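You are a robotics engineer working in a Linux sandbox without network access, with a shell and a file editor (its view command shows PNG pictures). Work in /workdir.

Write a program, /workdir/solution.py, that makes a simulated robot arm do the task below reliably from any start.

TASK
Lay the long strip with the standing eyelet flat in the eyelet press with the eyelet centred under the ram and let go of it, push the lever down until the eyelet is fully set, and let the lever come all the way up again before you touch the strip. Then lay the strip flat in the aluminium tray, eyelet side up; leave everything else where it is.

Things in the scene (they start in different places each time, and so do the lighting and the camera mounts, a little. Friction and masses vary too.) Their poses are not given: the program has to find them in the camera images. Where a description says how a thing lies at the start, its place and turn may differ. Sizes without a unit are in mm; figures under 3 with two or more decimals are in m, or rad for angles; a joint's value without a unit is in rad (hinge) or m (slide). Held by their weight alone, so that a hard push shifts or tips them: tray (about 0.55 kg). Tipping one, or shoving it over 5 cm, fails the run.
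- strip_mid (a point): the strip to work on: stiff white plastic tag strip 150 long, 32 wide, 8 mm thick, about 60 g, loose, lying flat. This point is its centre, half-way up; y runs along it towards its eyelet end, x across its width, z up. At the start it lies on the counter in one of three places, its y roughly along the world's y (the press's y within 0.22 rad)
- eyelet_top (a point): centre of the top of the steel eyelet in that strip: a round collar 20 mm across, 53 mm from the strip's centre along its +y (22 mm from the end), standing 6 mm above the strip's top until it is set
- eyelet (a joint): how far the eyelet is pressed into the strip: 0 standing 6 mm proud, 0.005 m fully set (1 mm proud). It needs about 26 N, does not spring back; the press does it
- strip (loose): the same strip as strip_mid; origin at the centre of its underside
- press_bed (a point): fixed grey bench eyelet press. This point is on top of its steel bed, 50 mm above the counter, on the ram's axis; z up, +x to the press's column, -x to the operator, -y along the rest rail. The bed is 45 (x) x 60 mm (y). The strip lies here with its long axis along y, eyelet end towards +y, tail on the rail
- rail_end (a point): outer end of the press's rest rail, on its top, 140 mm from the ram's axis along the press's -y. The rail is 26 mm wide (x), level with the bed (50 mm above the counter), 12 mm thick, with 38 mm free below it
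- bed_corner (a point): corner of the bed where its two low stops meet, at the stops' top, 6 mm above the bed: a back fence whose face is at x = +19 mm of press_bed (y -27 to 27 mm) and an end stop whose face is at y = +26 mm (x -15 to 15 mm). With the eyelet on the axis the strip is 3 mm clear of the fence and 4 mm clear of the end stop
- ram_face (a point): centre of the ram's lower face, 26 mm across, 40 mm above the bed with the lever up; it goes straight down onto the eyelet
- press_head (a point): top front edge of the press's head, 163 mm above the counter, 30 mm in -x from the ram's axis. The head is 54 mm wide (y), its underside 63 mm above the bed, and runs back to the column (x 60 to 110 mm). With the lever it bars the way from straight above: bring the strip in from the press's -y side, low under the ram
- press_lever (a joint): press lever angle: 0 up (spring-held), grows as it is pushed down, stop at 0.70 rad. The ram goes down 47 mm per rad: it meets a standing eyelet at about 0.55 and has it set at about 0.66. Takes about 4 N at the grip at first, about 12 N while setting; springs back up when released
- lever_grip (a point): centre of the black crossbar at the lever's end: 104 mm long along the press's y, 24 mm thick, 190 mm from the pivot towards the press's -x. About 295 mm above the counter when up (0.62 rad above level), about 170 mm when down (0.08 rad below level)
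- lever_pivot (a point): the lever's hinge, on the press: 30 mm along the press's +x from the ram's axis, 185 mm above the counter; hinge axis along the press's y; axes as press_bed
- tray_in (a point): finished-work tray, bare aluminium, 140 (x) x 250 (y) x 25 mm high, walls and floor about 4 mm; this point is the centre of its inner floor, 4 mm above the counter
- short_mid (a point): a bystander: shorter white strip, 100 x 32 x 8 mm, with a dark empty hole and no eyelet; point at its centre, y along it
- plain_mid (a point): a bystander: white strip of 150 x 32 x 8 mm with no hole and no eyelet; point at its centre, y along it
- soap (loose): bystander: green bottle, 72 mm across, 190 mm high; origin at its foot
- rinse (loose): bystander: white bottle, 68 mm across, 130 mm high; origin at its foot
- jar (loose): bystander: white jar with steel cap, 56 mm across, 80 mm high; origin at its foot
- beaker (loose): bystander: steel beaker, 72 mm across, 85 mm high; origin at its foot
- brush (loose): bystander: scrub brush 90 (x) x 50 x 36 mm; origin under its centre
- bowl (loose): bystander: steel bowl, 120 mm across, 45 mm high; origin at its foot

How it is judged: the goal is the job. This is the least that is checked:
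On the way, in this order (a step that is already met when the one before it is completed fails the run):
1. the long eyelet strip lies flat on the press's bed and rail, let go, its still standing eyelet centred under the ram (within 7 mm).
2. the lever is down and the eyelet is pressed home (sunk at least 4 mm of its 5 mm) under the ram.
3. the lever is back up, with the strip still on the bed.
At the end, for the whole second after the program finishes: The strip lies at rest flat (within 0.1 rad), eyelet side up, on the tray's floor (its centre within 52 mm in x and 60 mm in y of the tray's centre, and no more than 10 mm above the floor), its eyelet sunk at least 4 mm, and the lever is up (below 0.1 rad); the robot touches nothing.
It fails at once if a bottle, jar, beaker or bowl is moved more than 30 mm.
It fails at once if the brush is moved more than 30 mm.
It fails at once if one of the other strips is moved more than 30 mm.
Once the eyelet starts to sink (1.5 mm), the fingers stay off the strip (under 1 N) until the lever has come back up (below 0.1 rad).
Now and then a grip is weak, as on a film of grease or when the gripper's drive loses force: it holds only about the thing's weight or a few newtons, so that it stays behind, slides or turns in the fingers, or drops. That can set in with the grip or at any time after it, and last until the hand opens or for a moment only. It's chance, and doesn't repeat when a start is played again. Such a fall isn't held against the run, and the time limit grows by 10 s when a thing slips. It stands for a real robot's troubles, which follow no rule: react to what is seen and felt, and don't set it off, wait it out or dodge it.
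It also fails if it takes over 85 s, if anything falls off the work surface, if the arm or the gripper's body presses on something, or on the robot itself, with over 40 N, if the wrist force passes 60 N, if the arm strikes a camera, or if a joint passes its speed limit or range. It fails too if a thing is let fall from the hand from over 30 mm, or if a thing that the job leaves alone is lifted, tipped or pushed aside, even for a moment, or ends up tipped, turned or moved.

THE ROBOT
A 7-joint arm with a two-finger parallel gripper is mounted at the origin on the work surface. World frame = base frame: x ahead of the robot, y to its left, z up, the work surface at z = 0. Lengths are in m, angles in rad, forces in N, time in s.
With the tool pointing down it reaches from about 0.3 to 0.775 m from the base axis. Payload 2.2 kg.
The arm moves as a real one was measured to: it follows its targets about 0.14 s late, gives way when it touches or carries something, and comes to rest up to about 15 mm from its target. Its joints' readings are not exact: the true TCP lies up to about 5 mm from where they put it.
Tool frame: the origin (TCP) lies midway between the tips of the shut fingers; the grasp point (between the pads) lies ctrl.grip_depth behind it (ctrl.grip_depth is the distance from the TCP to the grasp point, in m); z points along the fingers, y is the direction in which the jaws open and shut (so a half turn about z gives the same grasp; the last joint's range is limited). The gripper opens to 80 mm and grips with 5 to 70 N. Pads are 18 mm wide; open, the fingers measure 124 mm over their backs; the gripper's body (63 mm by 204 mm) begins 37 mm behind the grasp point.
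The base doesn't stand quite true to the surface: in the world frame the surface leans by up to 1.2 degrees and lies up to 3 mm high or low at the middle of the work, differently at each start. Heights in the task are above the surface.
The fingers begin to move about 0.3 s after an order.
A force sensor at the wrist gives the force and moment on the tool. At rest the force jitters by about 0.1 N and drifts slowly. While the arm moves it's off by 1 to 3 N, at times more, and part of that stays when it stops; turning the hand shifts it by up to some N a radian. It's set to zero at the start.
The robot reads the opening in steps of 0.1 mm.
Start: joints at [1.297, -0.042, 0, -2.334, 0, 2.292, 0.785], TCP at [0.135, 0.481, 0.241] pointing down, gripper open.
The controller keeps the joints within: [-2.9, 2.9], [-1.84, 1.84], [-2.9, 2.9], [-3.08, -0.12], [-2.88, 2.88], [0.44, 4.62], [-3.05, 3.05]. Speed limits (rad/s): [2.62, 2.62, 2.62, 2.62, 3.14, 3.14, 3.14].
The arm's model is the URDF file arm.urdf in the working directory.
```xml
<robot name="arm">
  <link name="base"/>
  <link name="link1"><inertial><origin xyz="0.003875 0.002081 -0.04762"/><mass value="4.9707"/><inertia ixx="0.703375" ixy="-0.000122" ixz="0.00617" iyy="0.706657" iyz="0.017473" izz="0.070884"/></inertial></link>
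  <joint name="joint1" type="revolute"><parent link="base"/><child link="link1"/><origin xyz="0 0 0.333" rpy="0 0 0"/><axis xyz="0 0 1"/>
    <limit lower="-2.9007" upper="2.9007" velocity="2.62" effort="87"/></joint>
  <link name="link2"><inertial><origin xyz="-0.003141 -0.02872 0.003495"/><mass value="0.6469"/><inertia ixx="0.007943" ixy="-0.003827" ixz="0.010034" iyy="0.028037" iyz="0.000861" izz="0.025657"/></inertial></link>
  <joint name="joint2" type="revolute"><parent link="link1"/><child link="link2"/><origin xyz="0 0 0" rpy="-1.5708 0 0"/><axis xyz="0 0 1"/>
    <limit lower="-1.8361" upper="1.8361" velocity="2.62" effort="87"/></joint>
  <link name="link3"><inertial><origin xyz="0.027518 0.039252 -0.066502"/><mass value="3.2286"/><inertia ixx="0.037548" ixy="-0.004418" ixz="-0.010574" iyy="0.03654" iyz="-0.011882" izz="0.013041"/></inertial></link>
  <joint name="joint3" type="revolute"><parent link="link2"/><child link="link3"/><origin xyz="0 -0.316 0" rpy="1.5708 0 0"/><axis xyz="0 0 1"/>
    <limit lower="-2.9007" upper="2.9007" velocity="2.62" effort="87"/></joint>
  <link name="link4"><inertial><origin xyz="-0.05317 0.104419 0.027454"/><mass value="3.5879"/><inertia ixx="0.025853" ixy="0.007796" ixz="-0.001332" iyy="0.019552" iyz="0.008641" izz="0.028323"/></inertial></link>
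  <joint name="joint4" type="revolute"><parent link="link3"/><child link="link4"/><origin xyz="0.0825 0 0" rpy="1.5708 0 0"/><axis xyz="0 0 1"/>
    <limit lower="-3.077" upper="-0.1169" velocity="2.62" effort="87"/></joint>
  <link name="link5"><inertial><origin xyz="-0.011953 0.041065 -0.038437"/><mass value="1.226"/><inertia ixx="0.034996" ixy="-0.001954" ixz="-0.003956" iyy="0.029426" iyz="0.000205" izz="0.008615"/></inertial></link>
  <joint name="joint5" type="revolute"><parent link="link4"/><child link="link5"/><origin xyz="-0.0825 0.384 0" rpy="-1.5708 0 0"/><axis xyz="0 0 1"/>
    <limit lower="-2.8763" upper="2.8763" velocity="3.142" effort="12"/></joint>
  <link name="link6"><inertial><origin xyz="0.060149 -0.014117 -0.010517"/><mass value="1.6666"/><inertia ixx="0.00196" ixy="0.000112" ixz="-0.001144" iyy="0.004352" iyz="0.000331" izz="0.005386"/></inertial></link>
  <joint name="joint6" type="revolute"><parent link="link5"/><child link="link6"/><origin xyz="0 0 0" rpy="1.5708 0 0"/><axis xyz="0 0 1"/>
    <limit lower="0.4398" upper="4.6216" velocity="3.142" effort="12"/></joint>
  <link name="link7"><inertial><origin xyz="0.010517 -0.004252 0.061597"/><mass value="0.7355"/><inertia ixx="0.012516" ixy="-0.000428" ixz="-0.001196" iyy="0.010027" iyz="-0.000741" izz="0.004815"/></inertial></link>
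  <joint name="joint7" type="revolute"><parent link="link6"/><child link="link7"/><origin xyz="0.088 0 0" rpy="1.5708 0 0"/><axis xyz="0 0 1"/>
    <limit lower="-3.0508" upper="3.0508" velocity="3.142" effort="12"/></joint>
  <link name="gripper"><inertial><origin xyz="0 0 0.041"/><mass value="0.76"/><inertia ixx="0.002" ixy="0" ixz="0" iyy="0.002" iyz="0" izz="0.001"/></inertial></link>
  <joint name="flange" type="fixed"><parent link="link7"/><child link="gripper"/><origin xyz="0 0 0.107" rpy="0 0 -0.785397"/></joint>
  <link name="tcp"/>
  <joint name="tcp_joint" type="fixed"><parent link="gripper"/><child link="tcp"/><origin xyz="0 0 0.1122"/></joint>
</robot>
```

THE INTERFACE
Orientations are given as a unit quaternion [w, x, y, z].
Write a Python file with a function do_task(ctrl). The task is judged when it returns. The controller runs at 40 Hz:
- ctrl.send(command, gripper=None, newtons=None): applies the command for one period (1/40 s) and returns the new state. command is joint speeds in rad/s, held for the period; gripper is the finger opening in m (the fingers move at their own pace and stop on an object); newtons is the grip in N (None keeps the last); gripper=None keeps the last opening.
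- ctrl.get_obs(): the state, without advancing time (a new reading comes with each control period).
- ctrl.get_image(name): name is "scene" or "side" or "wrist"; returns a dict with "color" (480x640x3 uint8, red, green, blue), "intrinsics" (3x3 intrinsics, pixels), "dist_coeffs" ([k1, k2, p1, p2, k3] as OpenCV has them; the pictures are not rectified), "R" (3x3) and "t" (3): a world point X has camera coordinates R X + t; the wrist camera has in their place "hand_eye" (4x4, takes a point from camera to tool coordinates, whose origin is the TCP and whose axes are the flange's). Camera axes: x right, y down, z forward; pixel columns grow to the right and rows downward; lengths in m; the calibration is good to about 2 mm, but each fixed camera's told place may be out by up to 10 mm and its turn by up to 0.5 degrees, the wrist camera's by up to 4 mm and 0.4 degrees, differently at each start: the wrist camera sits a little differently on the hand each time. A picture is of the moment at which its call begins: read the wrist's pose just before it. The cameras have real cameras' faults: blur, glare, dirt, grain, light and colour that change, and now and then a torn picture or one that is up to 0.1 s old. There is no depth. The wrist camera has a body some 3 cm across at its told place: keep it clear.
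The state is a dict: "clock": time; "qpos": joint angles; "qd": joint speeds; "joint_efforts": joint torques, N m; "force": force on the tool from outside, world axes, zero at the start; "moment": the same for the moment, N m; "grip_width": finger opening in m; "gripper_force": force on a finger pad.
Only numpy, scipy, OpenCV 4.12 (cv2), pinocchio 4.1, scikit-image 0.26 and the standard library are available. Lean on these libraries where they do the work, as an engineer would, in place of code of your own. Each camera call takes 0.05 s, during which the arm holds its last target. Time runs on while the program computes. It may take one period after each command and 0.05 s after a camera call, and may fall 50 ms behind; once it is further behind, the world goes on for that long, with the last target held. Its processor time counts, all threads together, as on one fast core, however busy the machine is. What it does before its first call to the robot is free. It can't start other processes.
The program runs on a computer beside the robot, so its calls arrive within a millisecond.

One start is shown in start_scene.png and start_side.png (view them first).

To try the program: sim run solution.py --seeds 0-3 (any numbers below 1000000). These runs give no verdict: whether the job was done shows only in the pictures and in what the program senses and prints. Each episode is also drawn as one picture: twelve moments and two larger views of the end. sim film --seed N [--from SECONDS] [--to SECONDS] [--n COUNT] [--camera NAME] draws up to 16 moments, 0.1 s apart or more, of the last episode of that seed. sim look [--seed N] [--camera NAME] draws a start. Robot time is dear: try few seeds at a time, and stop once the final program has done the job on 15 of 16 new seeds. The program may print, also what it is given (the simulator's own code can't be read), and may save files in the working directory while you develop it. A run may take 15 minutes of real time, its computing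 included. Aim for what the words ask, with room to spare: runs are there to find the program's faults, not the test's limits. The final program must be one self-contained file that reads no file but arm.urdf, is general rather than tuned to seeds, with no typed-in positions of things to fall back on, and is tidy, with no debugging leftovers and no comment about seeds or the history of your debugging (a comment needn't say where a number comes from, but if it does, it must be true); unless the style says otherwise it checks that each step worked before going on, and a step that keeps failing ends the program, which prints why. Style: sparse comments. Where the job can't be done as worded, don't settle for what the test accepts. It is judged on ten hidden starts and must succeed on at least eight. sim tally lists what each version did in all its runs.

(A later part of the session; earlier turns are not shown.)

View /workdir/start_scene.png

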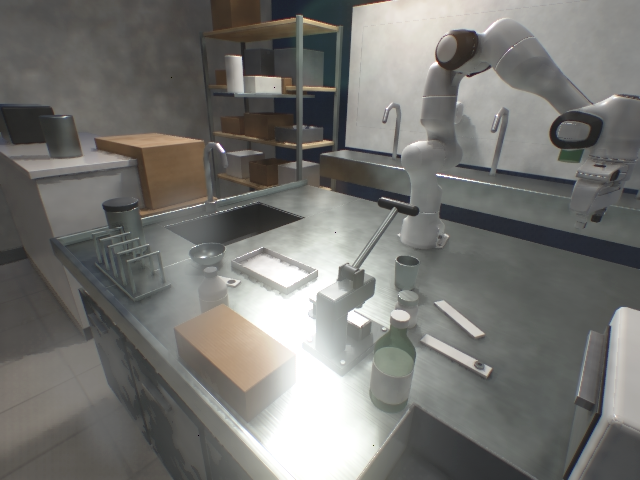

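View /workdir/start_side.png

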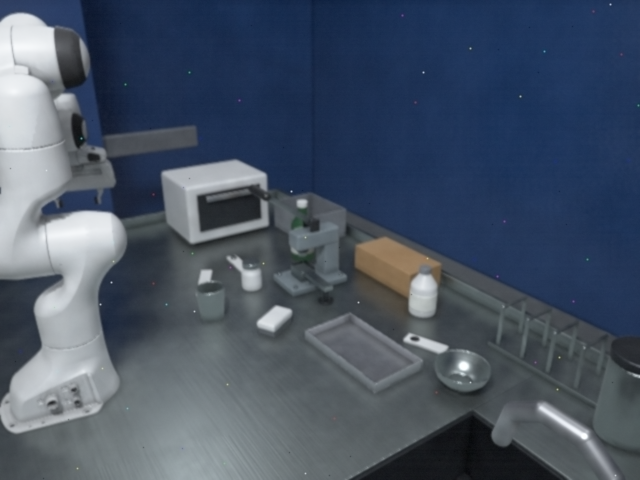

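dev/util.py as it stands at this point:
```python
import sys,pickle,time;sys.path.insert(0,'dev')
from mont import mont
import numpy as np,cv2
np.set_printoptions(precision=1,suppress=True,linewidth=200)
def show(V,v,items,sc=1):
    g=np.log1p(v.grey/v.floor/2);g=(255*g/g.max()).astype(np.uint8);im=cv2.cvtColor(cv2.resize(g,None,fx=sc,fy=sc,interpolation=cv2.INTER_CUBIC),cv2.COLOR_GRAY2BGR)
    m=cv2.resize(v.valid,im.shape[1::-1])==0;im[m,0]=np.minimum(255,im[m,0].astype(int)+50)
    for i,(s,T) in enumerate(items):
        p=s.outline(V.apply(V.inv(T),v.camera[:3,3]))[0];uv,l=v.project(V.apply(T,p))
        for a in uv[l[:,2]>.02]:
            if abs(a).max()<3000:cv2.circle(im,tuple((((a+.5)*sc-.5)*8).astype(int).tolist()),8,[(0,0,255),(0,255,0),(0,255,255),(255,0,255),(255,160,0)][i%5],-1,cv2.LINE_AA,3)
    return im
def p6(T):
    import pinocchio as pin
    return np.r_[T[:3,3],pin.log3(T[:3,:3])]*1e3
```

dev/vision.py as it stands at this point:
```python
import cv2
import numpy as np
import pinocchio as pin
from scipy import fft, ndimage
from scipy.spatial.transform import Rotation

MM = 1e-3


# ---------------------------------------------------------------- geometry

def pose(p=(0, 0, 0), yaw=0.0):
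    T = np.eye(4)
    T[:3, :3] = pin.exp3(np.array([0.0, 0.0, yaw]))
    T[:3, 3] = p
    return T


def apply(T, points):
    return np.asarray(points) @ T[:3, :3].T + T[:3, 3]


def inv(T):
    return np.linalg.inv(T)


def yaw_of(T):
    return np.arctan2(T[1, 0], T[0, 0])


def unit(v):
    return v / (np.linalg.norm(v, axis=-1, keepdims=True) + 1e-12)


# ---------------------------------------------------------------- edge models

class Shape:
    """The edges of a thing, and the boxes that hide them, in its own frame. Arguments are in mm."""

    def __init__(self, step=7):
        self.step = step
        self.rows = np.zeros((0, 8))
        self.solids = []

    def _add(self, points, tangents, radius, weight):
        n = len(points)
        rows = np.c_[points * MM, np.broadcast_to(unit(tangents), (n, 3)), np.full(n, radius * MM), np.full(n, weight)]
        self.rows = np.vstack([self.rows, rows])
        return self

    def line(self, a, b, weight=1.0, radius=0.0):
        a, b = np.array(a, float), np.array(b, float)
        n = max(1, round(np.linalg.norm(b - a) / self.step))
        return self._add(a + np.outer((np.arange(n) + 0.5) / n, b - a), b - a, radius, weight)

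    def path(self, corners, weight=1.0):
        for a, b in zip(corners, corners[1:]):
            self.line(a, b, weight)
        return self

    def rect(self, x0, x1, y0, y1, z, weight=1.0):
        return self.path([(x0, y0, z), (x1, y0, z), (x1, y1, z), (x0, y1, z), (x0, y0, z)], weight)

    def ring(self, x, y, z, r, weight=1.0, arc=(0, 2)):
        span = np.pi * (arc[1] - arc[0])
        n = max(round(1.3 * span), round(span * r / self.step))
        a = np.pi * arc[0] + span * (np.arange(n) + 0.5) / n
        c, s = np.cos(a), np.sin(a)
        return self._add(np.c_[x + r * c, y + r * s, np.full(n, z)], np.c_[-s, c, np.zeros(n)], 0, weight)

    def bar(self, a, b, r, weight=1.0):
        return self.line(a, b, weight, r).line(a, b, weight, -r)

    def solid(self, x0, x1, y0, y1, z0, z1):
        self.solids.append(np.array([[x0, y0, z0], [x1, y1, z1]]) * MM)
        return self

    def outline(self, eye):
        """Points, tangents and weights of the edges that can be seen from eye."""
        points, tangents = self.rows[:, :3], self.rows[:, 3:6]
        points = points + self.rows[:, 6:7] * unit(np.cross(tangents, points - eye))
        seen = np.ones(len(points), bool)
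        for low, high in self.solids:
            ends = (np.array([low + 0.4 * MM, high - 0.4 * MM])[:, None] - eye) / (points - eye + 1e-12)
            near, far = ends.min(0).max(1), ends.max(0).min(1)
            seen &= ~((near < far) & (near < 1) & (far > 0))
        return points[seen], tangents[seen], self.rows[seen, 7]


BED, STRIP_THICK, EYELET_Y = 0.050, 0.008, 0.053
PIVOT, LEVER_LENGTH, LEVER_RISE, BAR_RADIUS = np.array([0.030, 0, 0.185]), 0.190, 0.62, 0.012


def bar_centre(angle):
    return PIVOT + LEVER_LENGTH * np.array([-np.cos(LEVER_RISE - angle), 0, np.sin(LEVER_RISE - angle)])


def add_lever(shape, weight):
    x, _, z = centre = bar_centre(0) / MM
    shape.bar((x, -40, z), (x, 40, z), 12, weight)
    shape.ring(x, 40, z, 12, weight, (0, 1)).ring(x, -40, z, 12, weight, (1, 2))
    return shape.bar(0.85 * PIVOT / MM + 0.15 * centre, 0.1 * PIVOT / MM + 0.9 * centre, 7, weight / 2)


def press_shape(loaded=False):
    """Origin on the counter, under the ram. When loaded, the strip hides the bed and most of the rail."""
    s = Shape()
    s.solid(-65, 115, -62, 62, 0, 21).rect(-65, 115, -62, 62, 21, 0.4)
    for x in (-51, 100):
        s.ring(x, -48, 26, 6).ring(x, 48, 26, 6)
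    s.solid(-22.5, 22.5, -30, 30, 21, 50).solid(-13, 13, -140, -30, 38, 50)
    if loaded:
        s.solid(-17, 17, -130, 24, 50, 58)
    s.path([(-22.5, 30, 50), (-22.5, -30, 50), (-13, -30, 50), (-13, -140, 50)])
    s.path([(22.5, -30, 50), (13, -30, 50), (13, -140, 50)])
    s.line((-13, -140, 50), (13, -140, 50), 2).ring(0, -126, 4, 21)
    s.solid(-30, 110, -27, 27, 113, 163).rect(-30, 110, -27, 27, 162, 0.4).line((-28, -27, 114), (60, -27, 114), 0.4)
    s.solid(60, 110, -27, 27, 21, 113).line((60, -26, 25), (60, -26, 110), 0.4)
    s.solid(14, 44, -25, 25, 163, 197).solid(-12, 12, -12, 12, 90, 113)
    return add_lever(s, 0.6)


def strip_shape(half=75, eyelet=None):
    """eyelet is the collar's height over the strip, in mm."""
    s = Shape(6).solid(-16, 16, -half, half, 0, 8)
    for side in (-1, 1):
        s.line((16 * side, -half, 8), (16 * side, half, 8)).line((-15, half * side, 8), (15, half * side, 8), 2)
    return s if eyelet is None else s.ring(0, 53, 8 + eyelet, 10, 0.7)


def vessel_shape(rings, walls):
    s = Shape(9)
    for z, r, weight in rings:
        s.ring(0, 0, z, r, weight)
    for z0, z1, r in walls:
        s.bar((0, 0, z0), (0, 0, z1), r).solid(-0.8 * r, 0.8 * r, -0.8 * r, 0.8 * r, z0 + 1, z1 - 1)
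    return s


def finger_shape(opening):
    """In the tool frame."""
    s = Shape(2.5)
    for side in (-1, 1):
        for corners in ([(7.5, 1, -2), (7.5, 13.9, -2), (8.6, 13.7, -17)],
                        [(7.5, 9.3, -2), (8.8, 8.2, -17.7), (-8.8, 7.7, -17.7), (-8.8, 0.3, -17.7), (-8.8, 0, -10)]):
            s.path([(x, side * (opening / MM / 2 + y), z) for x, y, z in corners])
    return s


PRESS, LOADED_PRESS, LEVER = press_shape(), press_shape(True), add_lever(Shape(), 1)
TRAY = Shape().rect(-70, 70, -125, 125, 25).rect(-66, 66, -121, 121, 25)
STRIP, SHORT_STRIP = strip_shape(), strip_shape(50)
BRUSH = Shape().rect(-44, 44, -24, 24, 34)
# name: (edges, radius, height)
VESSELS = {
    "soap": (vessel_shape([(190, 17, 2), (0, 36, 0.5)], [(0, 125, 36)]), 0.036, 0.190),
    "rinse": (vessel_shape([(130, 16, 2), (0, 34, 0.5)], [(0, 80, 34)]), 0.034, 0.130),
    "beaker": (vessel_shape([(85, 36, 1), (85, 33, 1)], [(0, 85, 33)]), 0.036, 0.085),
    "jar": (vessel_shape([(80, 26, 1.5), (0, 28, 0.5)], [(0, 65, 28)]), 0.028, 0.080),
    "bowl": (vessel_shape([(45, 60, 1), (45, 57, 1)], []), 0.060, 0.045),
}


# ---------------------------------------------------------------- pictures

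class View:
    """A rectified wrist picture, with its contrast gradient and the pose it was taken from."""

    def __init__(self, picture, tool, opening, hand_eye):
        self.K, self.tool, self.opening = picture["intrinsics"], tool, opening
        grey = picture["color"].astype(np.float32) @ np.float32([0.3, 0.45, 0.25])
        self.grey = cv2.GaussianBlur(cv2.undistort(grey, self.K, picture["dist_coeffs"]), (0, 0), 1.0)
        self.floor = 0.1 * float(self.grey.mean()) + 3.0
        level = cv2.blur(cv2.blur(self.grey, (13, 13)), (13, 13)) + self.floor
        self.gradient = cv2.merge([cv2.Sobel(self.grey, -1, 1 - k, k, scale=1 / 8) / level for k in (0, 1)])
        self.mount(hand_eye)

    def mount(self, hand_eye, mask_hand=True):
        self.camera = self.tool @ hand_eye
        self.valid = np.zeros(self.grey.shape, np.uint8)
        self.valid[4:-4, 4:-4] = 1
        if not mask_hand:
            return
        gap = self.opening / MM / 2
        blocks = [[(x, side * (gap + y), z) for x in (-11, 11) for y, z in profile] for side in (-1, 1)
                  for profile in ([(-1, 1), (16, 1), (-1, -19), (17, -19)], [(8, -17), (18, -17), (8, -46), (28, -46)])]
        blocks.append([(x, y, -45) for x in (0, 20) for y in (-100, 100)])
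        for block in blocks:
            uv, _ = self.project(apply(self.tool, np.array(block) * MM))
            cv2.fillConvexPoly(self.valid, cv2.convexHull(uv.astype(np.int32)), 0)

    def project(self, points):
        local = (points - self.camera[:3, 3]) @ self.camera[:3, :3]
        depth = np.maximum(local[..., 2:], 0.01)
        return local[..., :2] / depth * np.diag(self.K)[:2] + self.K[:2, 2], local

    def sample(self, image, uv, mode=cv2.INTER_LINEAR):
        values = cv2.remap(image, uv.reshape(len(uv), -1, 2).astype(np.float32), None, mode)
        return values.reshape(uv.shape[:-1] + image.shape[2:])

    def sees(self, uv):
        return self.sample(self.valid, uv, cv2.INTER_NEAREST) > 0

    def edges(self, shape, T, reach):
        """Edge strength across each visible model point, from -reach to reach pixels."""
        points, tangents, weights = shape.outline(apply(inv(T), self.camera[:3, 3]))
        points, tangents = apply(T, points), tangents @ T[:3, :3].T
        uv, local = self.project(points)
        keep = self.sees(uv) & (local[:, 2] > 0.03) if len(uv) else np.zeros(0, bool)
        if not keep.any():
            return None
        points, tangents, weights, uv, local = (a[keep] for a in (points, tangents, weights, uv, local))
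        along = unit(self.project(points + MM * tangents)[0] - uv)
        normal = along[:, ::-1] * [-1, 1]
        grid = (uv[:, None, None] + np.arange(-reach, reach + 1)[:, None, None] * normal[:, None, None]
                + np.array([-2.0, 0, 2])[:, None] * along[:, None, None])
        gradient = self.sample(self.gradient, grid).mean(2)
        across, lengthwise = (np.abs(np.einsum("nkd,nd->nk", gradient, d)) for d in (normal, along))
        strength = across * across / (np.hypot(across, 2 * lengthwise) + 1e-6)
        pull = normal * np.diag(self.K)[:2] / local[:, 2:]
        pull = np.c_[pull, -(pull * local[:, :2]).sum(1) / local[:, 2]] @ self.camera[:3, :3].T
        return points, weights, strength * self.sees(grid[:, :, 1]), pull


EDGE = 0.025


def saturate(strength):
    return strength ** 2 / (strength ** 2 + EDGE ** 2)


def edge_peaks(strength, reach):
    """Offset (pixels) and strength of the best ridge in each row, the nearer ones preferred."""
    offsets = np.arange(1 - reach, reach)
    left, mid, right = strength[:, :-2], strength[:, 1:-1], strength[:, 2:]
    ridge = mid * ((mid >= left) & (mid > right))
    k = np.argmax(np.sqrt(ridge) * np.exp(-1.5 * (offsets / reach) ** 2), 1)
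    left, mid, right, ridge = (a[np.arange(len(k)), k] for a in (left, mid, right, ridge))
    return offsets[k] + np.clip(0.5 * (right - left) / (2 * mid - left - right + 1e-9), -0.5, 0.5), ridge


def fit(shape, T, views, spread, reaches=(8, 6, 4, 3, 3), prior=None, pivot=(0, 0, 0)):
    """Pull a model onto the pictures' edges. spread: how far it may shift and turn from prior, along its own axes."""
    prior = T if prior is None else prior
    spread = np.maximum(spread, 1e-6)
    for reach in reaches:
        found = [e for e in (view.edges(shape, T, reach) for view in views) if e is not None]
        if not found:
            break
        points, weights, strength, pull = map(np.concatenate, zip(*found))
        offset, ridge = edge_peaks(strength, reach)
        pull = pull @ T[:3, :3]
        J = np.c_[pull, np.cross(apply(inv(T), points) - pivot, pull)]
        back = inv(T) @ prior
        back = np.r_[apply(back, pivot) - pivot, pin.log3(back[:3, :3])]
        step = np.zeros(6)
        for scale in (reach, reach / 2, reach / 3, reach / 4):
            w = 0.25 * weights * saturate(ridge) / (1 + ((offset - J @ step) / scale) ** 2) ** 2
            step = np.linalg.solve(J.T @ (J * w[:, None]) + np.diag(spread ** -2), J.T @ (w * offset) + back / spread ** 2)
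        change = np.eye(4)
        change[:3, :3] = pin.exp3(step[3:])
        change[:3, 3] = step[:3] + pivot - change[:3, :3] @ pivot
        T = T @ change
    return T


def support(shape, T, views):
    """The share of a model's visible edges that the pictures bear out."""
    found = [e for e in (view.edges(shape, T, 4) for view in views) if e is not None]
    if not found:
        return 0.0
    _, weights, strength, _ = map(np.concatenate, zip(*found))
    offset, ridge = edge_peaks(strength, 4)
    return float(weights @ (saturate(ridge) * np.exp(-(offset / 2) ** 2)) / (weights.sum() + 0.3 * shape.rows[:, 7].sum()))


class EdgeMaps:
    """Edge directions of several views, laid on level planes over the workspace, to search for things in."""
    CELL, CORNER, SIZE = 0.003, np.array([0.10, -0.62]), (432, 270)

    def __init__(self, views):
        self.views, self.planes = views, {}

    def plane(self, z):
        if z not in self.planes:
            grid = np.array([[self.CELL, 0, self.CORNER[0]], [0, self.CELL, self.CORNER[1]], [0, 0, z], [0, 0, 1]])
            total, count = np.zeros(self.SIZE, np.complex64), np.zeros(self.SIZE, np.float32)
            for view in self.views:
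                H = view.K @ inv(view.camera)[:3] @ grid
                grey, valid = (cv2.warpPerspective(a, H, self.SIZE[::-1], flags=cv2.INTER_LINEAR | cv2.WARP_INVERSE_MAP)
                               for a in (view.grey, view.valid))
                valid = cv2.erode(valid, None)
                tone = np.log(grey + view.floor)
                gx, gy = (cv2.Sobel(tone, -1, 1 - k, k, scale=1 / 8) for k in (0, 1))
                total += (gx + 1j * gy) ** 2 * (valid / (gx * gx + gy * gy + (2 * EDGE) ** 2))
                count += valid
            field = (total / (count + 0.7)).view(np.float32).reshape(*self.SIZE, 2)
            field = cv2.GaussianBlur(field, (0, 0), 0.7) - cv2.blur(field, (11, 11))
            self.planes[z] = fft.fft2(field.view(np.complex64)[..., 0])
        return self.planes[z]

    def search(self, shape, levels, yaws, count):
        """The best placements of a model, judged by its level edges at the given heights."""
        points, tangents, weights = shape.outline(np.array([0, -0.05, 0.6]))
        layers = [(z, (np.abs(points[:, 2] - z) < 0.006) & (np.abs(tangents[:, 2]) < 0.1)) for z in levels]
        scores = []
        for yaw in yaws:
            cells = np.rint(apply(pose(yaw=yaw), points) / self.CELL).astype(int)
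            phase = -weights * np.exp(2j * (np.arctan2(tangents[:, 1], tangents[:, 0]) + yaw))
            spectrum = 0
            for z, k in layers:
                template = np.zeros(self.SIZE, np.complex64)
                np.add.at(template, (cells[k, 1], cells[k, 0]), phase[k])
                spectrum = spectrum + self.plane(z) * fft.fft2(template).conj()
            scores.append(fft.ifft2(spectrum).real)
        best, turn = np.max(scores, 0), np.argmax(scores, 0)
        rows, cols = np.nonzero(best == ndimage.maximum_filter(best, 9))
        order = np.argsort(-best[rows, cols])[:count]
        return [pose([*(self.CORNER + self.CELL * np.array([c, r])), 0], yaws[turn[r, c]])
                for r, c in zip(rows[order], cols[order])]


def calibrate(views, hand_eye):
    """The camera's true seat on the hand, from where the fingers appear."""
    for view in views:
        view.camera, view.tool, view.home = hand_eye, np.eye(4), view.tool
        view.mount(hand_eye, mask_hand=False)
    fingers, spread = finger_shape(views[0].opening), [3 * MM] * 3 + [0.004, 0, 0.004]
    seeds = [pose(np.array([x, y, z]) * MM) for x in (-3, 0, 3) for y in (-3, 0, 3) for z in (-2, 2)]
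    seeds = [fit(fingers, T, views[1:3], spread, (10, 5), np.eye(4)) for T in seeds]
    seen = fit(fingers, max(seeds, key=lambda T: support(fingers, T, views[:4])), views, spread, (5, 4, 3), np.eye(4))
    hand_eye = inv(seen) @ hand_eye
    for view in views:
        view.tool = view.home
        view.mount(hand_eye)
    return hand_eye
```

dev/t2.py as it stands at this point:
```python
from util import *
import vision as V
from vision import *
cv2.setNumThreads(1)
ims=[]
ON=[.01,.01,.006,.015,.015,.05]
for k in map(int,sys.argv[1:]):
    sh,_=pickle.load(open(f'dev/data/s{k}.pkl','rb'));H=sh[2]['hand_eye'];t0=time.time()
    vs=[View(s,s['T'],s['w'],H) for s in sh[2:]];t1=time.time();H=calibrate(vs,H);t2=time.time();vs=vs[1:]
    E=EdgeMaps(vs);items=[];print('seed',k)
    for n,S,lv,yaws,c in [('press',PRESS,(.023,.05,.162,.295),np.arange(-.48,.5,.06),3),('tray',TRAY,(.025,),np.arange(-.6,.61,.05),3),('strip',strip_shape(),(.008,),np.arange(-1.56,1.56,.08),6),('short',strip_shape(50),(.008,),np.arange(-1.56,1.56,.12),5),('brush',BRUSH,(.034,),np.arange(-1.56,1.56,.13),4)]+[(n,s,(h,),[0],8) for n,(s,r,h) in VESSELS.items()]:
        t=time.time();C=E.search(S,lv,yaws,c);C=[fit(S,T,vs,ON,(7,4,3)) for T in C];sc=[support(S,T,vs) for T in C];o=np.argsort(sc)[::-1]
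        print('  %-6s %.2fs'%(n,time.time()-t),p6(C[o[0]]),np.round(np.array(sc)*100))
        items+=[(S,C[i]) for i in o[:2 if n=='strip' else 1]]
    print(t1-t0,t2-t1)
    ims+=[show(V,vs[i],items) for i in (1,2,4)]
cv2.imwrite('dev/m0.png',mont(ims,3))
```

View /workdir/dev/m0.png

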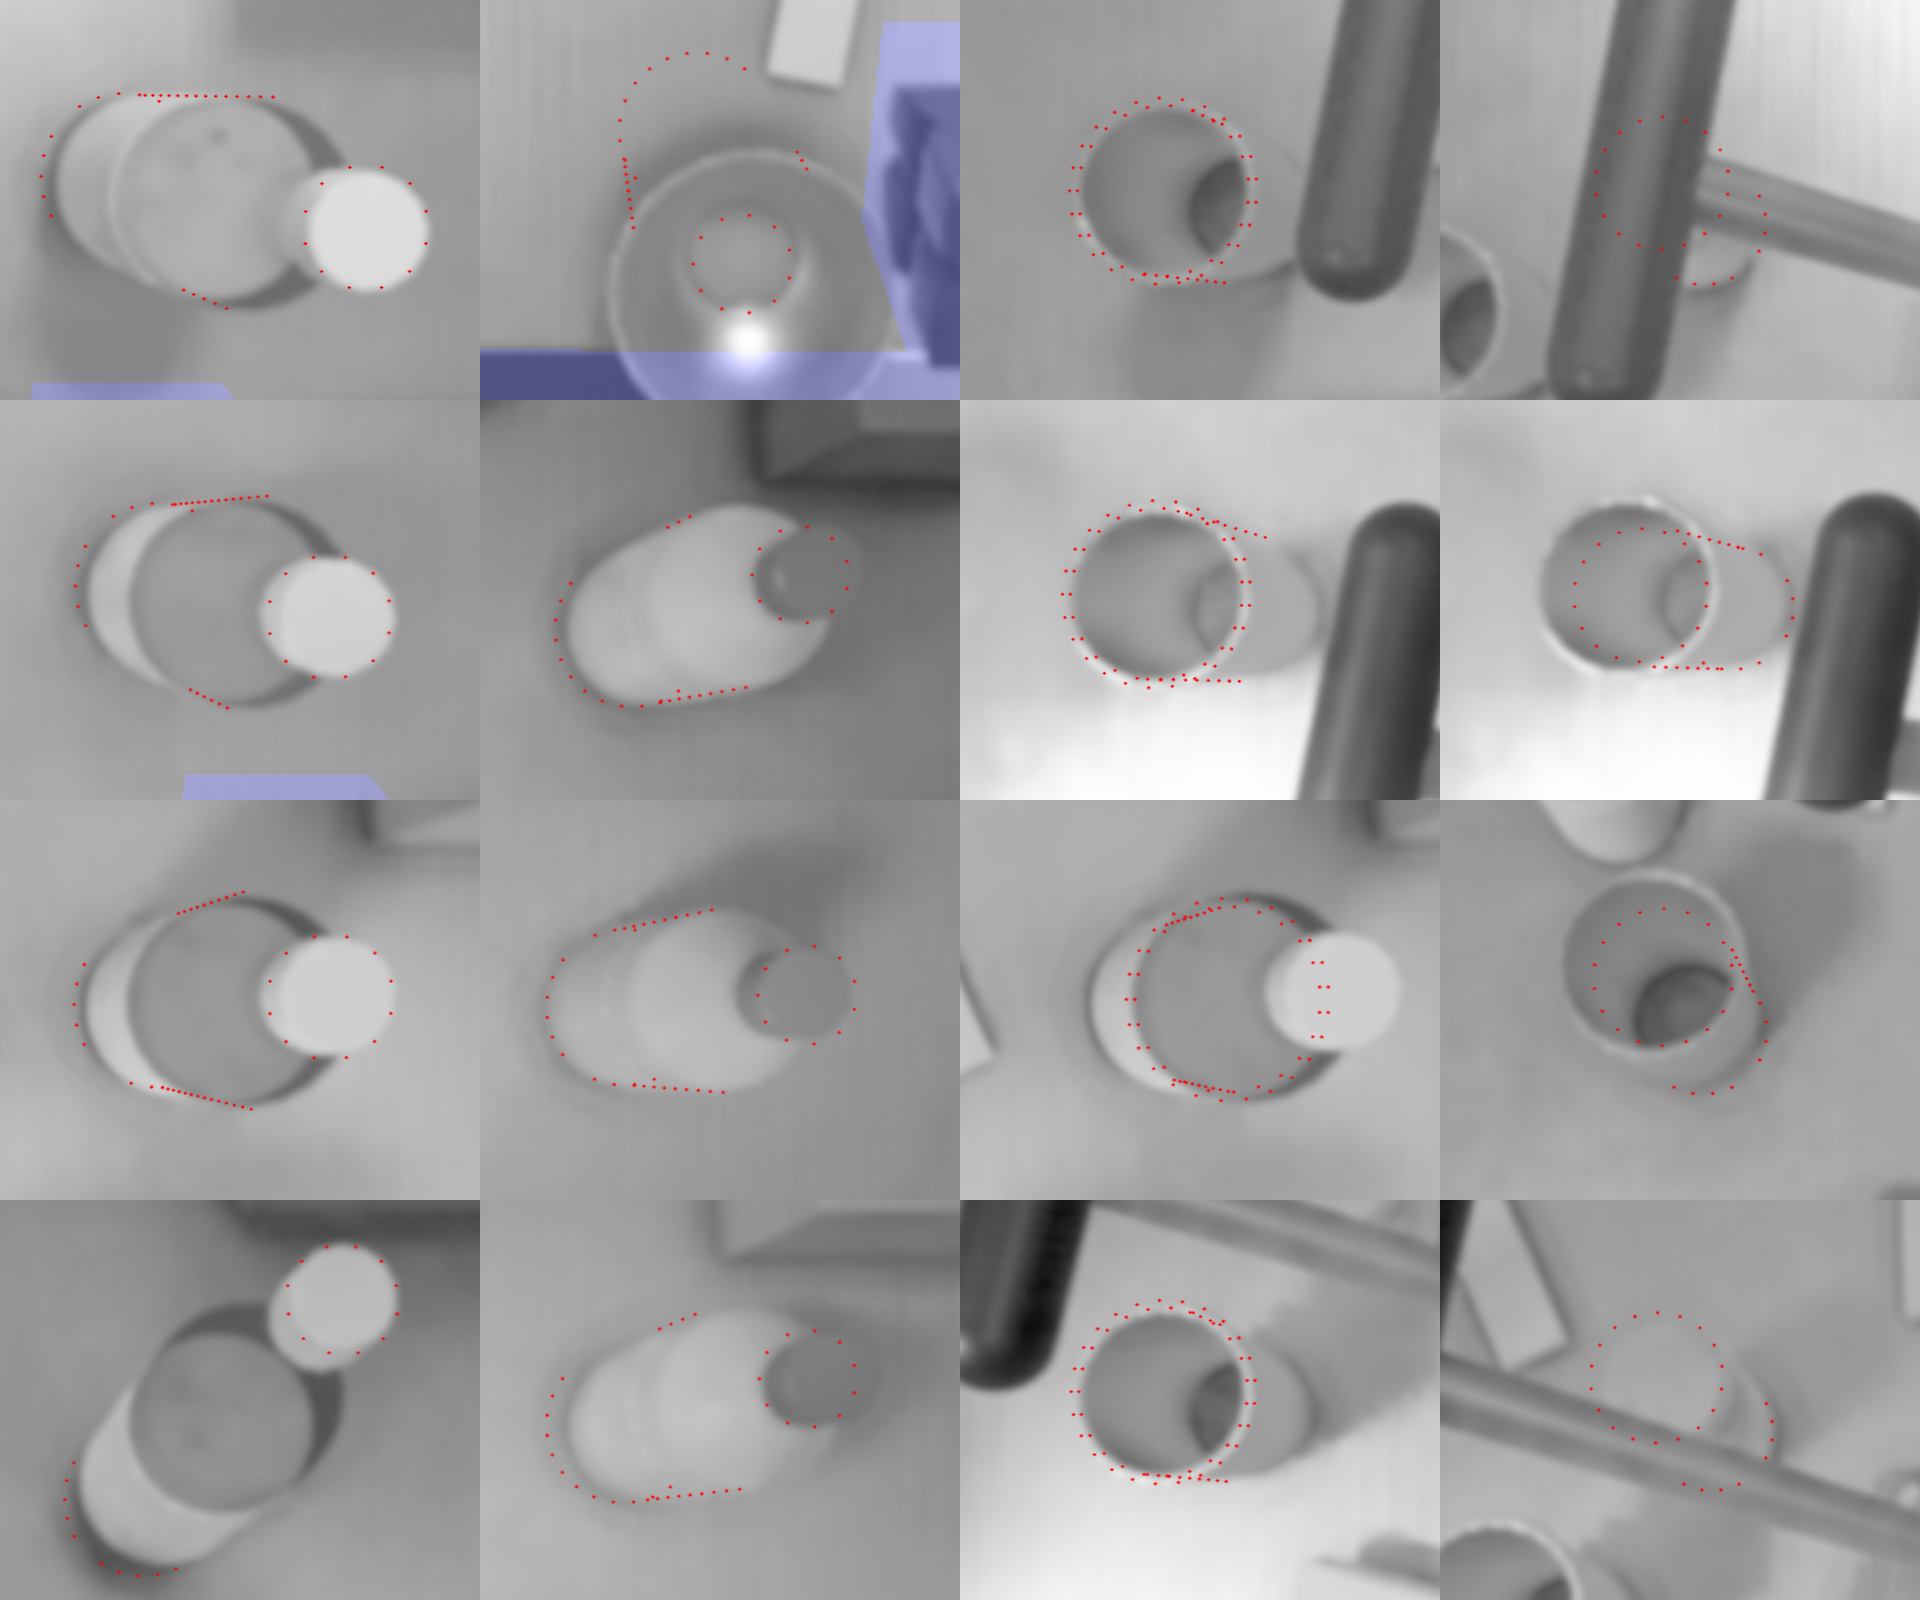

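```bash
cd /workdir; python3 - <<'E'
s=open('dev/vision.py').read()
a=s.index('def vessel_shape');b=s.index('def finger_shape')
s=s[:a]+'''def vessel_shape(rings, wall):
    s = Shape(7)
    for z, r, weight in rings:
        s.ring(0, 0, z, r, weight)
    z0, z1, r = wall
    return s.bar((0, 0, z0), (0, 0, z1), r, 0.6).solid(-0.7 * r, 0.7 * r, -0.7 * r, 0.7 * r, z0, z1)


'''+s[b:]
a=s.index('# name: (edges');b=s.index('# ------',a)
s=s[:a]+'''# name: (edges, radius, height)
VESSELS = {
    "soap": (vessel_shape([(190, 16.5, 2), (93, 35, 0.5), (8, 35, 0.5)], (8, 115, 36)), 0.036, 0.190),
    "bowl": (vessel_shape([(45, 60, 1), (45, 56, 1), (5, 24, 0.5)], (0, 4, 24)), 0.060, 0.045),
    "rinse": (vessel_shape([(130, 16, 2), (8, 33, 1)], (8, 85, 34)), 0.034, 0.130),
    "beaker": (vessel_shape([(85, 36, 1), (85, 32, 1), (4, 28, 0.4)], (10, 75, 32)), 0.036, 0.085),
    "jar": (vessel_shape([(80, 26, 1.5), (6, 27, 0.5)], (6, 65, 28)), 0.028, 0.080),
}


'''+s[b:]
s=s.replace('''            uv, _ = self.project(apply(self.tool, np.array(block) * MM))
            cv2.fillConvexPoly(self.valid, cv2.convexHull(uv.astype(np.int32)), 0)
''','''            self.hide(apply(self.tool, np.array(block) * MM))

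    def hide(self, points):
        uv, local = self.project(points)
        if local[:, 2].min() > 0.01:
            cv2.fillConvexPoly(self.valid, cv2.convexHull(uv.astype(np.int32)), 0)
''')
s+='''

# ---------------------------------------------------------------- finding things

ON_COUNTER = [0.01, 0.01, 0.006, 0.015, 0.015, 0.05]
ALL_ROUND = np.arange(-1.56, 1.56, 0.08)


class Failure(Exception):
    pass


def corners(x0, x1, y0, y1, z0, z1):
    return np.array([(x, y, z) for x in (x0, x1) for y in (y0, y1) for z in (z0, z1)]) * MM


def ranked(shape, guesses, views):
    fits = [fit(shape, T, views, ON_COUNTER, (7, 4, 3)) for T in guesses]
    return sorted(((support(shape, T, views), T) for T in fits), key=lambda found: -found[0])


def busyness(T, y, views):
    """How much contrast there is on a strip's top, around the given station along it."""
    a, r = np.meshgrid(np.arange(12) * np.pi / 6, np.array([3, 5, 8, 10]) * MM)
    disc = apply(T, np.c_[(r * np.cos(a)).ravel(), y + (r * np.sin(a)).ravel(), np.full(a.size, 0.011)])
    values = []
    for view in views:
        uv, _ = view.project(disc)
        if view.sees(uv).all():
            values.append(np.linalg.norm(view.sample(view.gradient, uv), axis=-1).mean())
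    return float(np.mean(values)) if values else 0.0


def strip_support(T, views):
    """A shorter strip would leave one end of the model unsupported."""
    return min(support(end, T, views) for end in STRIP_ENDS)


def find_strips(views, maps, verbose=False):
    """The long strips, and among them the one with the eyelet (or None), its y towards the eyelet."""
    strips, best = [], (0.0, None)
    for score, T in ranked(STRIP, maps.search(STRIP, [STRIP_THICK], ALL_ROUND, 8), views):
        b = [busyness(T, y, views) for y in (EYELET_Y, 0.02, -0.02, -EYELET_Y)]
        if verbose: print('    strip', np.round([score, strip_support(T, views)], 2) * 100, np.array(b) * 1e3, T[:3, 3] * 1e3)
        if score < 0.5 or strip_support(T, views) < 0.35 or any(np.linalg.norm((T - S)[:2, 3]) < 0.03 for S in strips):
            continue
        strips.append(T)
        plain = max(b[1], b[2], min(b[0], b[3]))
        mark = score * max(b[0], b[3]) / (plain + 0.005)
        if mark > best[0]:
            best = mark, T if b[0] > b[3] else T @ pose(yaw=np.pi)
    if verbose: print('   mark', best[0])
    return strips, best[1] if best[0] > 1.2 else None


def survey_scene(views, verbose=False):
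    """Find each thing in turn, blanking it out of the pictures so that it isn't taken for the next."""
    maps, found = EdgeMaps(views), {}

    def find(name, shape, levels, yaws, count, least, radius=0.0):
        guesses = [T for T in maps.search(shape, levels, yaws, count) if all(
            np.linalg.norm((T - found[other])[:2, 3]) > 0.9 * (radius + r) for other, (_, r, _) in VESSELS.items() if other in found)]
        R = ranked(shape, guesses, views)
        if verbose: print('  ', name, np.round([r[0] for r in R], 2) * 100, R[0][1][:3, 3] * 1e3, round(yaw_of(R[0][1]), 2))
        if not R or R[0][0] < least:
            raise Failure(f"can't find the {name}")
        found[name] = R[0][1]
        return found[name]

    def hide(T, points):
        maps.planes.clear()
        for view in views:
            view.hide(apply(T, points))

    press = find("press", PRESS, (0.023, 0.05, 0.162, 0.295), np.arange(-0.54, 0.55, 0.06), 3, 0.3)
    bar, ball = bar_centre(0), corners(-13, 13, -13, 13, -13, 13)
    for part in (corners(-65, 115, -62, 62, 0, 21), corners(-30, 110, -27, 27, 21, 190), corners(-16, 16, -144, 0, 20, 50),
                 bar + corners(-14, 14, -55, 55, -5, 5), np.vstack([bar + 0.7 * ball, PIVOT + 0.7 * ball])):
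        hide(press, part)
    found["long strips"], found["strip"] = find_strips(views, maps, verbose)
    for T in found["long strips"]:
        hide(T, corners(-19, 19, -78, 78, 0, 8))
    tray = find("tray", TRAY, [0.025], np.arange(-0.7, 0.71, 0.05), 3, 0.3)
    shifted = [tray @ pose((x, y, 0)) for x in (-0.008, 0, 0.008) for y in (-0.008, 0, 0.008)]
    found["tray"] = ranked(TRAY, shifted, views)[0][1]
    hide(found["tray"], corners(-76, 76, -131, 131, 0, 25))
    hide(find("brush", BRUSH, [0.034], ALL_ROUND[::2], 4, 0.3), corners(-48, 48, -28, 28, 0, 36))
    hide(find("short strip", SHORT_STRIP, [STRIP_THICK], ALL_ROUND, 4, 0.3), corners(-19, 19, -53, 53, 0, 8))
    for name, (shape, radius, height) in VESSELS.items():
        T = find(name, shape, [height], [0.0], 12, 0.1, radius)
        a = np.arange(12) * np.pi / 6
        hide(T, [(r * np.cos(b), r * np.sin(b), z) for b in a for r, z in
                 ((radius + 0.003, 0), (radius + 0.003, min(height, 0.12)), (0.02, height))])
    return found
'''
s=s.replace('''STRIP, SHORT_STRIP = strip_shape(), strip_shape(50)''','''STRIP, SHORT_STRIP = strip_shape(), strip_shape(50).ring(0, 28, 8, 11)
STRIP_ENDS = [Shape(6).path([(-16, 35 * k, 8), (-16, 75 * k, 8), (16, 75 * k, 8), (16, 35 * k, 8)]) for k in (-1, 1)]''')
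open('dev/vision.py','w').write(s)
E
cat > dev/t2.py <<'E'
from util import *
import vision as V
from vision import *
cv2.setNumThreads(1)
ims=[];F={}
for k in map(int,sys.argv[1:]):
    sh,_=pickle.load(open(f'dev/data/s{k}.pkl','rb'));H=sh[2]['hand_eye'];t0=time.time()
    vs=[View(s,s['T'],s['w'],H) for s in sh[2:]];H=calibrate(vs,H);vs=vs[1:];print('seed',k)
    f=survey_scene(vs,True);print(time.time()-t0);F[k]=f
    items=[(PRESS,f['press']),(strip_shape(75,6),f['strip']),(TRAY,f['tray']),(BRUSH,f['brush']),(SHORT_STRIP,f['short strip'])]+[(VESSELS[n][0],f[n]) for n in VESSELS]
    for v in vs:v.mount(H)
    ims+=[show(V,vs[i],items) for i in (1,2,4)]
pickle.dump(F,open('dev/data/found.pkl','wb'))
cv2.imwrite('dev/m0.png',mont(ims[:18],3,.66));cv2.imwrite('dev/m1.png',mont(ims[18:],3,.66))
E
OMP_NUM_THREADS=1 python3 dev/t2.py 0 1 2 3 4 5 6 7 8 9 10 11 | grep -vE "strip \[[0-4]"
```

```text
seed 0
   press [49. 21. 17.] [606.2 129.5   2.1] -0.22
    strip [78. 75.] [72.   2.6  1.6  1.5] [ 569.4 -198.    -0.5]
    strip [60. 55.] [2.  1.6 1.4 2.3] [423.1 294.5  -1.9]
    strip [57.  5.] [69.5  1.5 36.5  0. ] [586.6 261.5   5.3]
    strip [51. 41.] [30.3 28.9 32.  34. ] [631.6 605.3   2. ]
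    strip [51.  9.] [ 2.3  1.5  1.4 14.3] [ 552.6 -228.2    0.4]
   mark 7.40039809125035
   tray [63. 41. 23.] [ 349.8 -241.2    2.1] 0.05
   brush [66. 34. 31. 26.] [505.9 -67.6   0.9] 0.11
   short strip [73. 42. 24. 23.] [591.8 286.    4.3] -0.2
   soap [52. 17. 15. 14. 12. 12. 10. 10.  9.  8.  8.  7.] [754.4 276.2   3.7] 0.01
   bowl [39. 17. 17. 16. 14. 14. 12. 11. 10.  9.  7.] [ 644.3 -445.4   -0.4] 0.0
   rinse [42. 26. 16. 16. 15. 14. 13. 12. 11. 10.  8.  7.] [ 747.5 -157.5   -7.8] -0.0
   beaker [54. 28. 23. 20. 20. 19. 19. 16. 16. 15. 15.  7.] [395.  124.1   3.7] -0.0
   jar [45. 26. 24. 23. 21. 19. 18. 18. 16. 16. 13. 12.] [480.1  38.1   3.7] 0.01
1.0605852603912354
seed 1
   press [48. 28. 24.] [550.  123.9  -2. ] 0.19
    strip [85. 84.] [4.9 4.  3.9 3.7] [601.3 346.3   0.8]
    strip [82. 80.] [124.7   5.1   4.6   4.9] [518.6 349.3   0.6]
    strip [61. 37.] [57.1  4.8  4.   3.9] [605.  375.3   1.8]
    strip [59. 49.] [81.3 65.1  3.6  4.1] [517.5 366.6   2.1]
    strip [55. 20.] [ 5.4  4.3  4.9 45.7] [520.5 316.7   1.3]
    strip [52. 31.] [25.5 57.7  4.5  4. ] [609.7 407.9   1. ]
    strip [50. 25.] [ 3.6  3.8 45.5 10.9] [592.1 279.3   2. ]
   mark 10.05596335547112
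   tray [44. 29. 29.] [ 499.3 -224.3   -1.3] -0.03
   brush [61. 49. 48. 31.] [437.5 -13.9   0.5] 0.3
   short strip [75. 48. 44. 35.] [ 640.1 -298.9   -1. ] -0.31
   soap [57. 27. 22. 21. 19. 19. 19. 19. 17. 17. 16. 11.] [715.1 283.1  -2.1] 0.0
   bowl [30. 23. 23. 22. 21. 20. 19. 19. 17. 17. 16.] [ 667.7 -409.5    0.6] 0.0
   rinse [55. 27. 26. 21. 20. 19. 18. 17. 17. 16. 16. 11.] [ 797.7 -246.6   -1.9] -0.0
   beaker [60. 32. 25. 23. 23. 23. 23. 22. 21. 19. 19.] [368.6 145.7   2.9] -0.0
   jar [43. 40. 27. 27. 27. 24. 23. 22. 22. 21. 20. 19.] [433.3 230.9   0.7] 0.0
0.9850645065307617
seed 2
   press [53. 23. 18.] [630.7  88.3  -0.4] -0.19
    strip [73. 66.] [1.3 1.5 2.  1.2] [462.  299.1   3.8]
    strip [61. 55.] [66.5  2.1  2.5  1.4] [630.2 281.1   4.2]
    strip [54. 45.] [65.6 57.8 43.7 36.6] [633.  603.9   2.3]
   mark 5.419860327744417
   tray [54. 18. 14.] [ 371.  -353.7    2.8] -0.1
   brush [67. 34. 32. 29.] [426.8 -12.   -1.9] 0.05
   short strip [75. 46. 32. 26.] [ 652.8 -331.5   -1.5] -0.2
   soap [58. 16. 15. 14. 13. 12. 11. 10.  9.  9.  8.  7.] [746.2 241.7   2.7] 0.0
   bowl [19. 15. 14. 13. 12. 11. 11. 11. 10. 10. 10.  8.] [ 821.5 -416.5    0.1] 0.0
   rinse [50. 24. 19. 19. 17. 15. 15. 14. 12. 11. 10.  8.] [ 794.3 -238.8   -1. ] -0.0
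   beaker [60. 22. 21. 18. 17. 17. 13. 13. 12. 12. 10. 10.] [365.6 105.7   1.6] 0.0
   jar [49. 24. 20. 20. 16. 16. 16. 14. 14. 10. 10.  9.] [458.5 155.5   0.3] 0.0
0.941791296005249
seed 3
   press [53. 27. 21.] [659.4  78.6  -4.9] 0.02
    strip [78. 70.] [3.6 1.6 2.  2.3] [547.  390.5   0.3]
    strip [76. 74.] [85.8  2.2 35.1  1.6] [461.  189.2   0.4]
    strip [65.  0.] [92.7  1.8  0.   0. ] [ 676.9 -332.9    0.3]
    strip [54. 37.] [59.1 54.6  1.9 17.6] [468.2 206.6   1.9]
    strip [53. 37.] [ 1.5  1.6  2.5 61.2] [544.9 370.    3.1]
    strip [52. 14.] [ 1.9  1.8  1.5 30.2] [447.4 156.5   1.1]
   mark 1.6315535067846199
   tray [35. 33. 17.] [ 512.3 -378.4   -5. ] -0.1
   brush [79. 57. 40. 28.] [441.5 -48.2  -3.2] 0.4
   short strip [73. 46. 40. 38.] [ 666.6 -310.3    0.2] 0.43
   soap [58. 17. 14. 14. 14. 13. 13. 12. 10. 10.  9.  8.] [717.5 225.6  -0.1] 0.0
   bowl [22. 22. 21. 20. 17. 17. 15. 15. 15. 14. 12. 10.] [515.4 581.6   1.6] -0.0
   rinse [39. 24. 19. 16. 15. 15. 14. 13. 12. 11. 10. 10.] [ 781.6 -227.4   -6.7] -0.0
   beaker [59. 19. 15. 15. 14. 14. 14. 13. 12. 12. 11. 10.] [338.6  98.2  -6.2] 0.0
   jar [48. 29. 28. 21. 20. 19. 19. 18. 18. 18. 17. 11.] [578.4 230.4  -3.5] 0.01
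0.9492645263671875
seed 4
   press [52. 26. 21.] [604.1  10.8   0.4] -0.18
    strip [76. 71.] [79.   2.5  2.3  2.6] [557.8 388.7   3.6]
    strip [73. 70.] [1.5 1.2 1.2 1.4] [ 644.9 -309.6    1.4]
    strip [52. 47.] [24.8 27.4 23.7 24.6] [632.8 607.    1.6]
    strip [51. 47.] [22.9 20.6 21.7 25.4] [748.3 607.3   1.5]
    strip [50. 14.] [ 2.6  2.1  2.5 26.2] [554.  356.7   5.4]
   mark 7.819456886603045
   tray [56. 44. 26.] [ 421.7 -297.1   -1.7] -0.08
   brush [67. 36. 29. 27.] [427.  -35.    4.5] 0.26
   short strip [73. 36. 29. 24.] [469.8 266.5   2.6] -0.29
   soap [52. 13. 12. 12. 10. 10.  9.  8.  7.  7.  6.  6.] [696.2 249.1  -0.8] 0.0
   bowl [17. 16. 15. 15. 15. 13. 11. 11. 10.  9.  7.  6.] [515.4 585.3  -0.1] 0.0
   rinse [51. 24. 14. 13. 10. 10. 10. 10.  9.  8.  8.  8.] [ 766.1 -167.6   -2.9] -0.0
   beaker [53. 20. 15. 12. 12. 11. 11. 10. 10.  9.  8.] [331.   85.    5.6] 0.0
   jar [24. 18. 15. 14. 13. 13. 12. 12. 11. 10. 10. 10.] [ 615.4 -426.3   -0.6] 0.0
0.9455616474151611
seed 5
   press [54. 34. 28.] [641.8  14.2  -1.7] -0.1
    strip [77. 72.] [141.7   4.2   3.9   4.5] [529.  264.9   3.9]
    strip [76. 76.] [3.3 3.9 3.6 3.1] [ 596.  -326.7   -4.7]
    strip [55. 29.] [ 4.   3.9  4.5 70.2] [527.  230.8   5. ]
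    strip [51. 38.] [74.2 81.   3.5  4.5] [530.  284.1   6.5]
    strip [50. 46.] [14.4 16.7 10.3  0. ] [577.  582.6  -0.7]
   mark 11.41563559061036
   tray [63. 48. 38.] [ 467.9 -249.6   -4.5] -0.12
   brush [72. 45. 32. 30.] [486.2 -61.6  -0.2] -0.07
   short strip [70. 35. 23. 21.] [431.3 427.9   7.1] 0.46
   soap [57. 25. 24. 22. 20. 19. 19. 18. 18. 17. 15. 14.] [733.1 310.8   0.6] 0.01
   bowl [22. 22. 21. 21. 21. 19. 19. 18. 17. 17. 17. 15.] [493.5 595.6  -0.8] 0.0
   rinse [53. 29. 22. 19. 19. 19. 18. 18. 17. 17. 16. 13.] [ 789.6 -229.6   -3.3] -0.0
   beaker [64. 26. 24. 24. 23. 20. 19. 19. 18. 18. 16.] [387.2  48.9   1.5] 0.0
   jar [47. 31. 26. 26. 26. 24. 24. 24. 22. 20. 19. 15.] [479.9 122.1   2.6] 0.0
0.9868605136871338
seed 6
   press [47. 24. 20.] [605.9  10.    0.6] -0.06
    strip [67. 66.] [2.7 3.4 2.7 4.1] [472.3 243.2   5.5]
    strip [67. 64.] [75.9  3.2  4.3  3.4] [651.5 233.6   1.5]
    strip [54.  9.] [67.1  2.7 32.   9.3] [ 620.8 -360.9    0.1]
   mark 5.420891709745575
   tray [53. 41. 23.] [ 472.1 -357.8   -6.1] -0.04
   brush [57. 57. 35. 27.] [597.8 603.6   0.9] 0.0
   short strip [78. 41. 39. 28.] [ 617.7 -336.     0.9] 0.12
   soap [52. 18. 15. 14. 12. 12. 11. 10. 10. 10. 10. 10.] [743.9 279.3   0.9] 0.0
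   bowl [22. 19. 16. 15. 14. 12. 12. 12. 11. 11. 10.  9.] [515.3 588.7  -0.5] -0.0
   rinse [44. 17. 16. 11. 11. 10. 10. 10. 10.  9.  9.  9.] [ 725.5 -210.2   -5.8] 0.0
   beaker [55. 21. 14. 14. 14. 12. 11. 11. 11. 10. 10.  9.] [333.5 102.9   4.6] 0.0
   jar [38. 25. 18. 18. 14. 14. 14. 12. 12. 12. 11. 10.] [447.2 126.1  -0.7] -0.0
0.9670376777648926
seed 7
   press [50. 27. 26.] [651.4   8.9  -1. ] -0.13
    strip [68. 68.] [1.7 1.8 4.8 9. ] [513.2 318.9   2.2]
    strip [67. 65.] [80.8  2.5  2.6  3.1] [382.5 224.7   4.1]
   mark 6.666071413662452
   tray [72. 48. 23.] [ 522.6 -305.7   -4.4] 0.08
   brush [76. 39. 31. 28.] [413.3 -40.6  -0.2] 0.02
   short strip [74. 38. 37. 37.] [ 673.4 -277.5   -1.6] 0.03
   soap [45. 18. 18. 16. 14. 14. 14. 13. 11. 10.  8.  8.] [693.1 289.6   3.9] 0.01
   bowl [25. 20. 19. 16. 16. 15. 14. 14. 13. 12. 12. 11.] [515.5 584.9   0.4] 0.0
   rinse [51. 32. 21. 18. 15. 13. 12. 11. 10.  9.  9.  9.] [ 779.3 -167.5    0.7] -0.0
   beaker [56. 22. 18. 16. 15. 15. 15. 14. 14. 12. 11. 11.] [326.7  79.1  -0.2] 0.0
   jar [46. 21. 20. 20. 18. 18. 17. 16. 16. 14. 13. 10.] [486.7 129.9  -1.4] 0.01
0.986426830291748
seed 8
   press [55. 25. 22.] [580.5  70.7  -2. ] 0.12
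    strip [74. 71.] [1.8 2.1 3.8 3.3] [579.8 319.2  -1.3]
    strip [70. 60.] [79.3  1.4  1.9  1.3] [471.2 211.1   2.9]
    strip [56.  5.] [72.   1.7 24.1  5.6] [ 591.7 -310.7   -0.7]
    strip [52. 19.] [ 2.6  1.6  1.8 35. ] [463.5 186.    4. ]
    strip [51. 42.] [23.5 18.2 25.2 20. ] [631.5 604.2   1.6]
   mark 8.001571158126827
   tray [49. 46. 25.] [ 348.3 -267.     0.2] -0.04
   brush [66. 49. 40. 32.] [489.  -74.3   0.7] -0.08
   short strip [79. 65. 64. 47.] [ 596.4 -285.9   -0.6] -0.19
   soap [54. 17. 15. 14. 14. 13. 12. 11. 10.  9.  9.  7.] [699.8 283.5  -0.4] 0.0
   bowl [34. 16. 15. 15. 14. 12. 11. 10.  9.  8.  8.  6.] [ 675.2 -419.    -0.2] -0.0
   rinse [35. 14. 13. 13. 12. 11. 10. 10. 10. 10.  9.  9.] [ 770.5 -216.2   -5.3] -0.0
   beaker [57. 25. 20. 20. 19. 18. 16. 15. 13. 12.  9.  8.] [380.4  41.6   2.2] -0.0
   jar [36. 22. 21. 20. 18. 14. 14. 13. 12. 11. 11.  7.] [348.2 137.8  -2. ] 0.0
1.0081734657287598
seed 9
   press [49. 24. 19.] [658.4  42.3  -1.2] 0.12
    strip [82. 82.] [74.7  1.9  1.4  1.5] [ 555.9 -231.2   -0.7]
    strip [63. 49.] [2.2 3.  3.  3.1] [399.7 282.1   1.7]
    strip [60. 52.] [31.4 34.7 31.9 33.2] [634.3 604.4   2. ]
    strip [59. 12.] [ 1.7  1.3  1.6 18. ] [ 543.8 -263.4   -1.4]
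    strip [56. 56.] [13.5 14.  13.9 13.9] [675.4 572.2   2.4]
    strip [55. 56.] [14.5 14.1 14.3 13.4] [649.1 572.4   2.6]
    strip [55. 56.] [14.2 14.  13.1 12.5] [630.6 572.5   2.9]
   mark 8.973049669637794
   tray [55. 47. 34.] [ 402.6 -217.7   -3.3] 0.1
   brush [59. 31. 27. 23.] [496.7 -43.    0.2] -0.32
   short strip [64. 31. 22. 21.] [551.3 316.5  -0.3] 0.3
   soap [57. 18. 16. 13. 12. 10. 10.  9.  9.  8.  8.  7.] [700.6 307.3  -2.2] -0.0
   bowl [16. 16. 16. 15. 11. 11. 11. 11. 10. 10.  9.  7.] [526.9 606.7   0.9] -0.0
   rinse [50. 20. 19. 15. 14. 13. 10. 10. 10.  9.  8.  8.] [ 787.4 -163.8   -1. ] 0.0
   beaker [58. 19. 19. 19. 18. 16. 16. 11. 10.  9.  9.] [350.7  41.7   2.9] 0.0
   jar [48. 30. 28. 22. 21. 15. 15. 14. 12. 12. 10.  8.] [490.4 191.3   0.6] 0.0
1.0054988861083984
seed 10
   press [56. 28. 22.] [623.5  73.7  -1.1] -0.16
    strip [72. 66.] [2.3 2.  1.8 2.4] [597.9 279.5   3.7]
    strip [68. 68.] [82.7  2.7  2.2  2.1] [502.3 370.4   4.8]
    strip [55.  5.] [76.5  1.7 48.6  5.5] [ 630.2 -295.8   -2.3]
    strip [53. 45.] [25.6 29.  25.4 24. ] [632.  605.7   1.6]
   mark 7.393364436542255
   tray [52. 50. 37.] [ 437.9 -356.7   -0.8] 0.08
   brush [66. 42. 34. 21.] [455.  -48.8   3. ] 0.03
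   short strip [77. 41. 36. 24.] [ 621.4 -272.6   -2.3] 0.36
   soap [54. 21. 18. 16. 15. 14. 13. 12. 10.  9.  8.  7.] [706.3 231.7   0.4] 0.0
   bowl [32. 22. 21. 17. 15. 13. 13. 13. 12. 11. 10.  8.] [ 632.1 -431.7   -0.6] 0.0
   rinse [52. 30. 29. 17. 17. 15. 14. 12. 11. 11. 11. 11.] [ 721.8 -191.5   -3.8] -0.0
   beaker [57. 27. 22. 22. 19. 19. 18. 16. 12. 12. 12. 11.] [355.9  67.3   3.5] 0.0
   jar [44. 25. 24. 24. 23. 19. 19. 18. 16. 14. 13. 13.] [488.8 167.1   6.2] -0.0
1.0339322090148926
seed 11
   press [51. 23. 21.] [555.3  98.9  -2.9] -0.22
    strip [78. 76.] [79.9  1.4  1.   1.2] [ 528.8 -221.7   -1.8]
    strip [60. 54.] [2.4 4.4 6.1 6.3] [311.5 292.6  -3.6]
    strip [58. 49.] [29.6 25.2 19.7 19.1] [627.5 601.5   2.6]
    strip [55. 20.] [ 1.6  1.1  1.2 12. ] [ 532.8 -252.8   -2.8]
   mark 9.736353324688341
   tray [48. 45. 27.] [ 392.3 -283.7   -1.2] -0.09
   brush [63. 47. 40. 31.] [434.4   0.7  -3. ] -0.27
   short strip [76. 33. 27. 26.] [526.5 294.1  -4.2] 0.03
   soap [55. 18. 18. 16. 12. 11. 11. 10.  9.  8.  7.  7.] [744.4 221.3  -1.9] 0.0
   bowl [34. 17. 14. 14. 13. 12. 12. 11. 11. 10.  7.  6.] [ 629.5 -462.4   -0.4] -0.0
   rinse [42. 20. 16. 13. 12. 12. 11. 11. 10. 10. 10.  9.] [ 781.9 -174.7   -6.7] -0.0
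   beaker [55. 23. 21. 19. 18. 16. 15. 12.  9.  8.  1.] [358.7 100.1  -4.6] 0.0
   jar [37. 27. 19. 18. 18. 15. 14. 14. 13. 13. 12. 11.] [421.3 191.   -2. ] 0.0
1.0088024139404297
```

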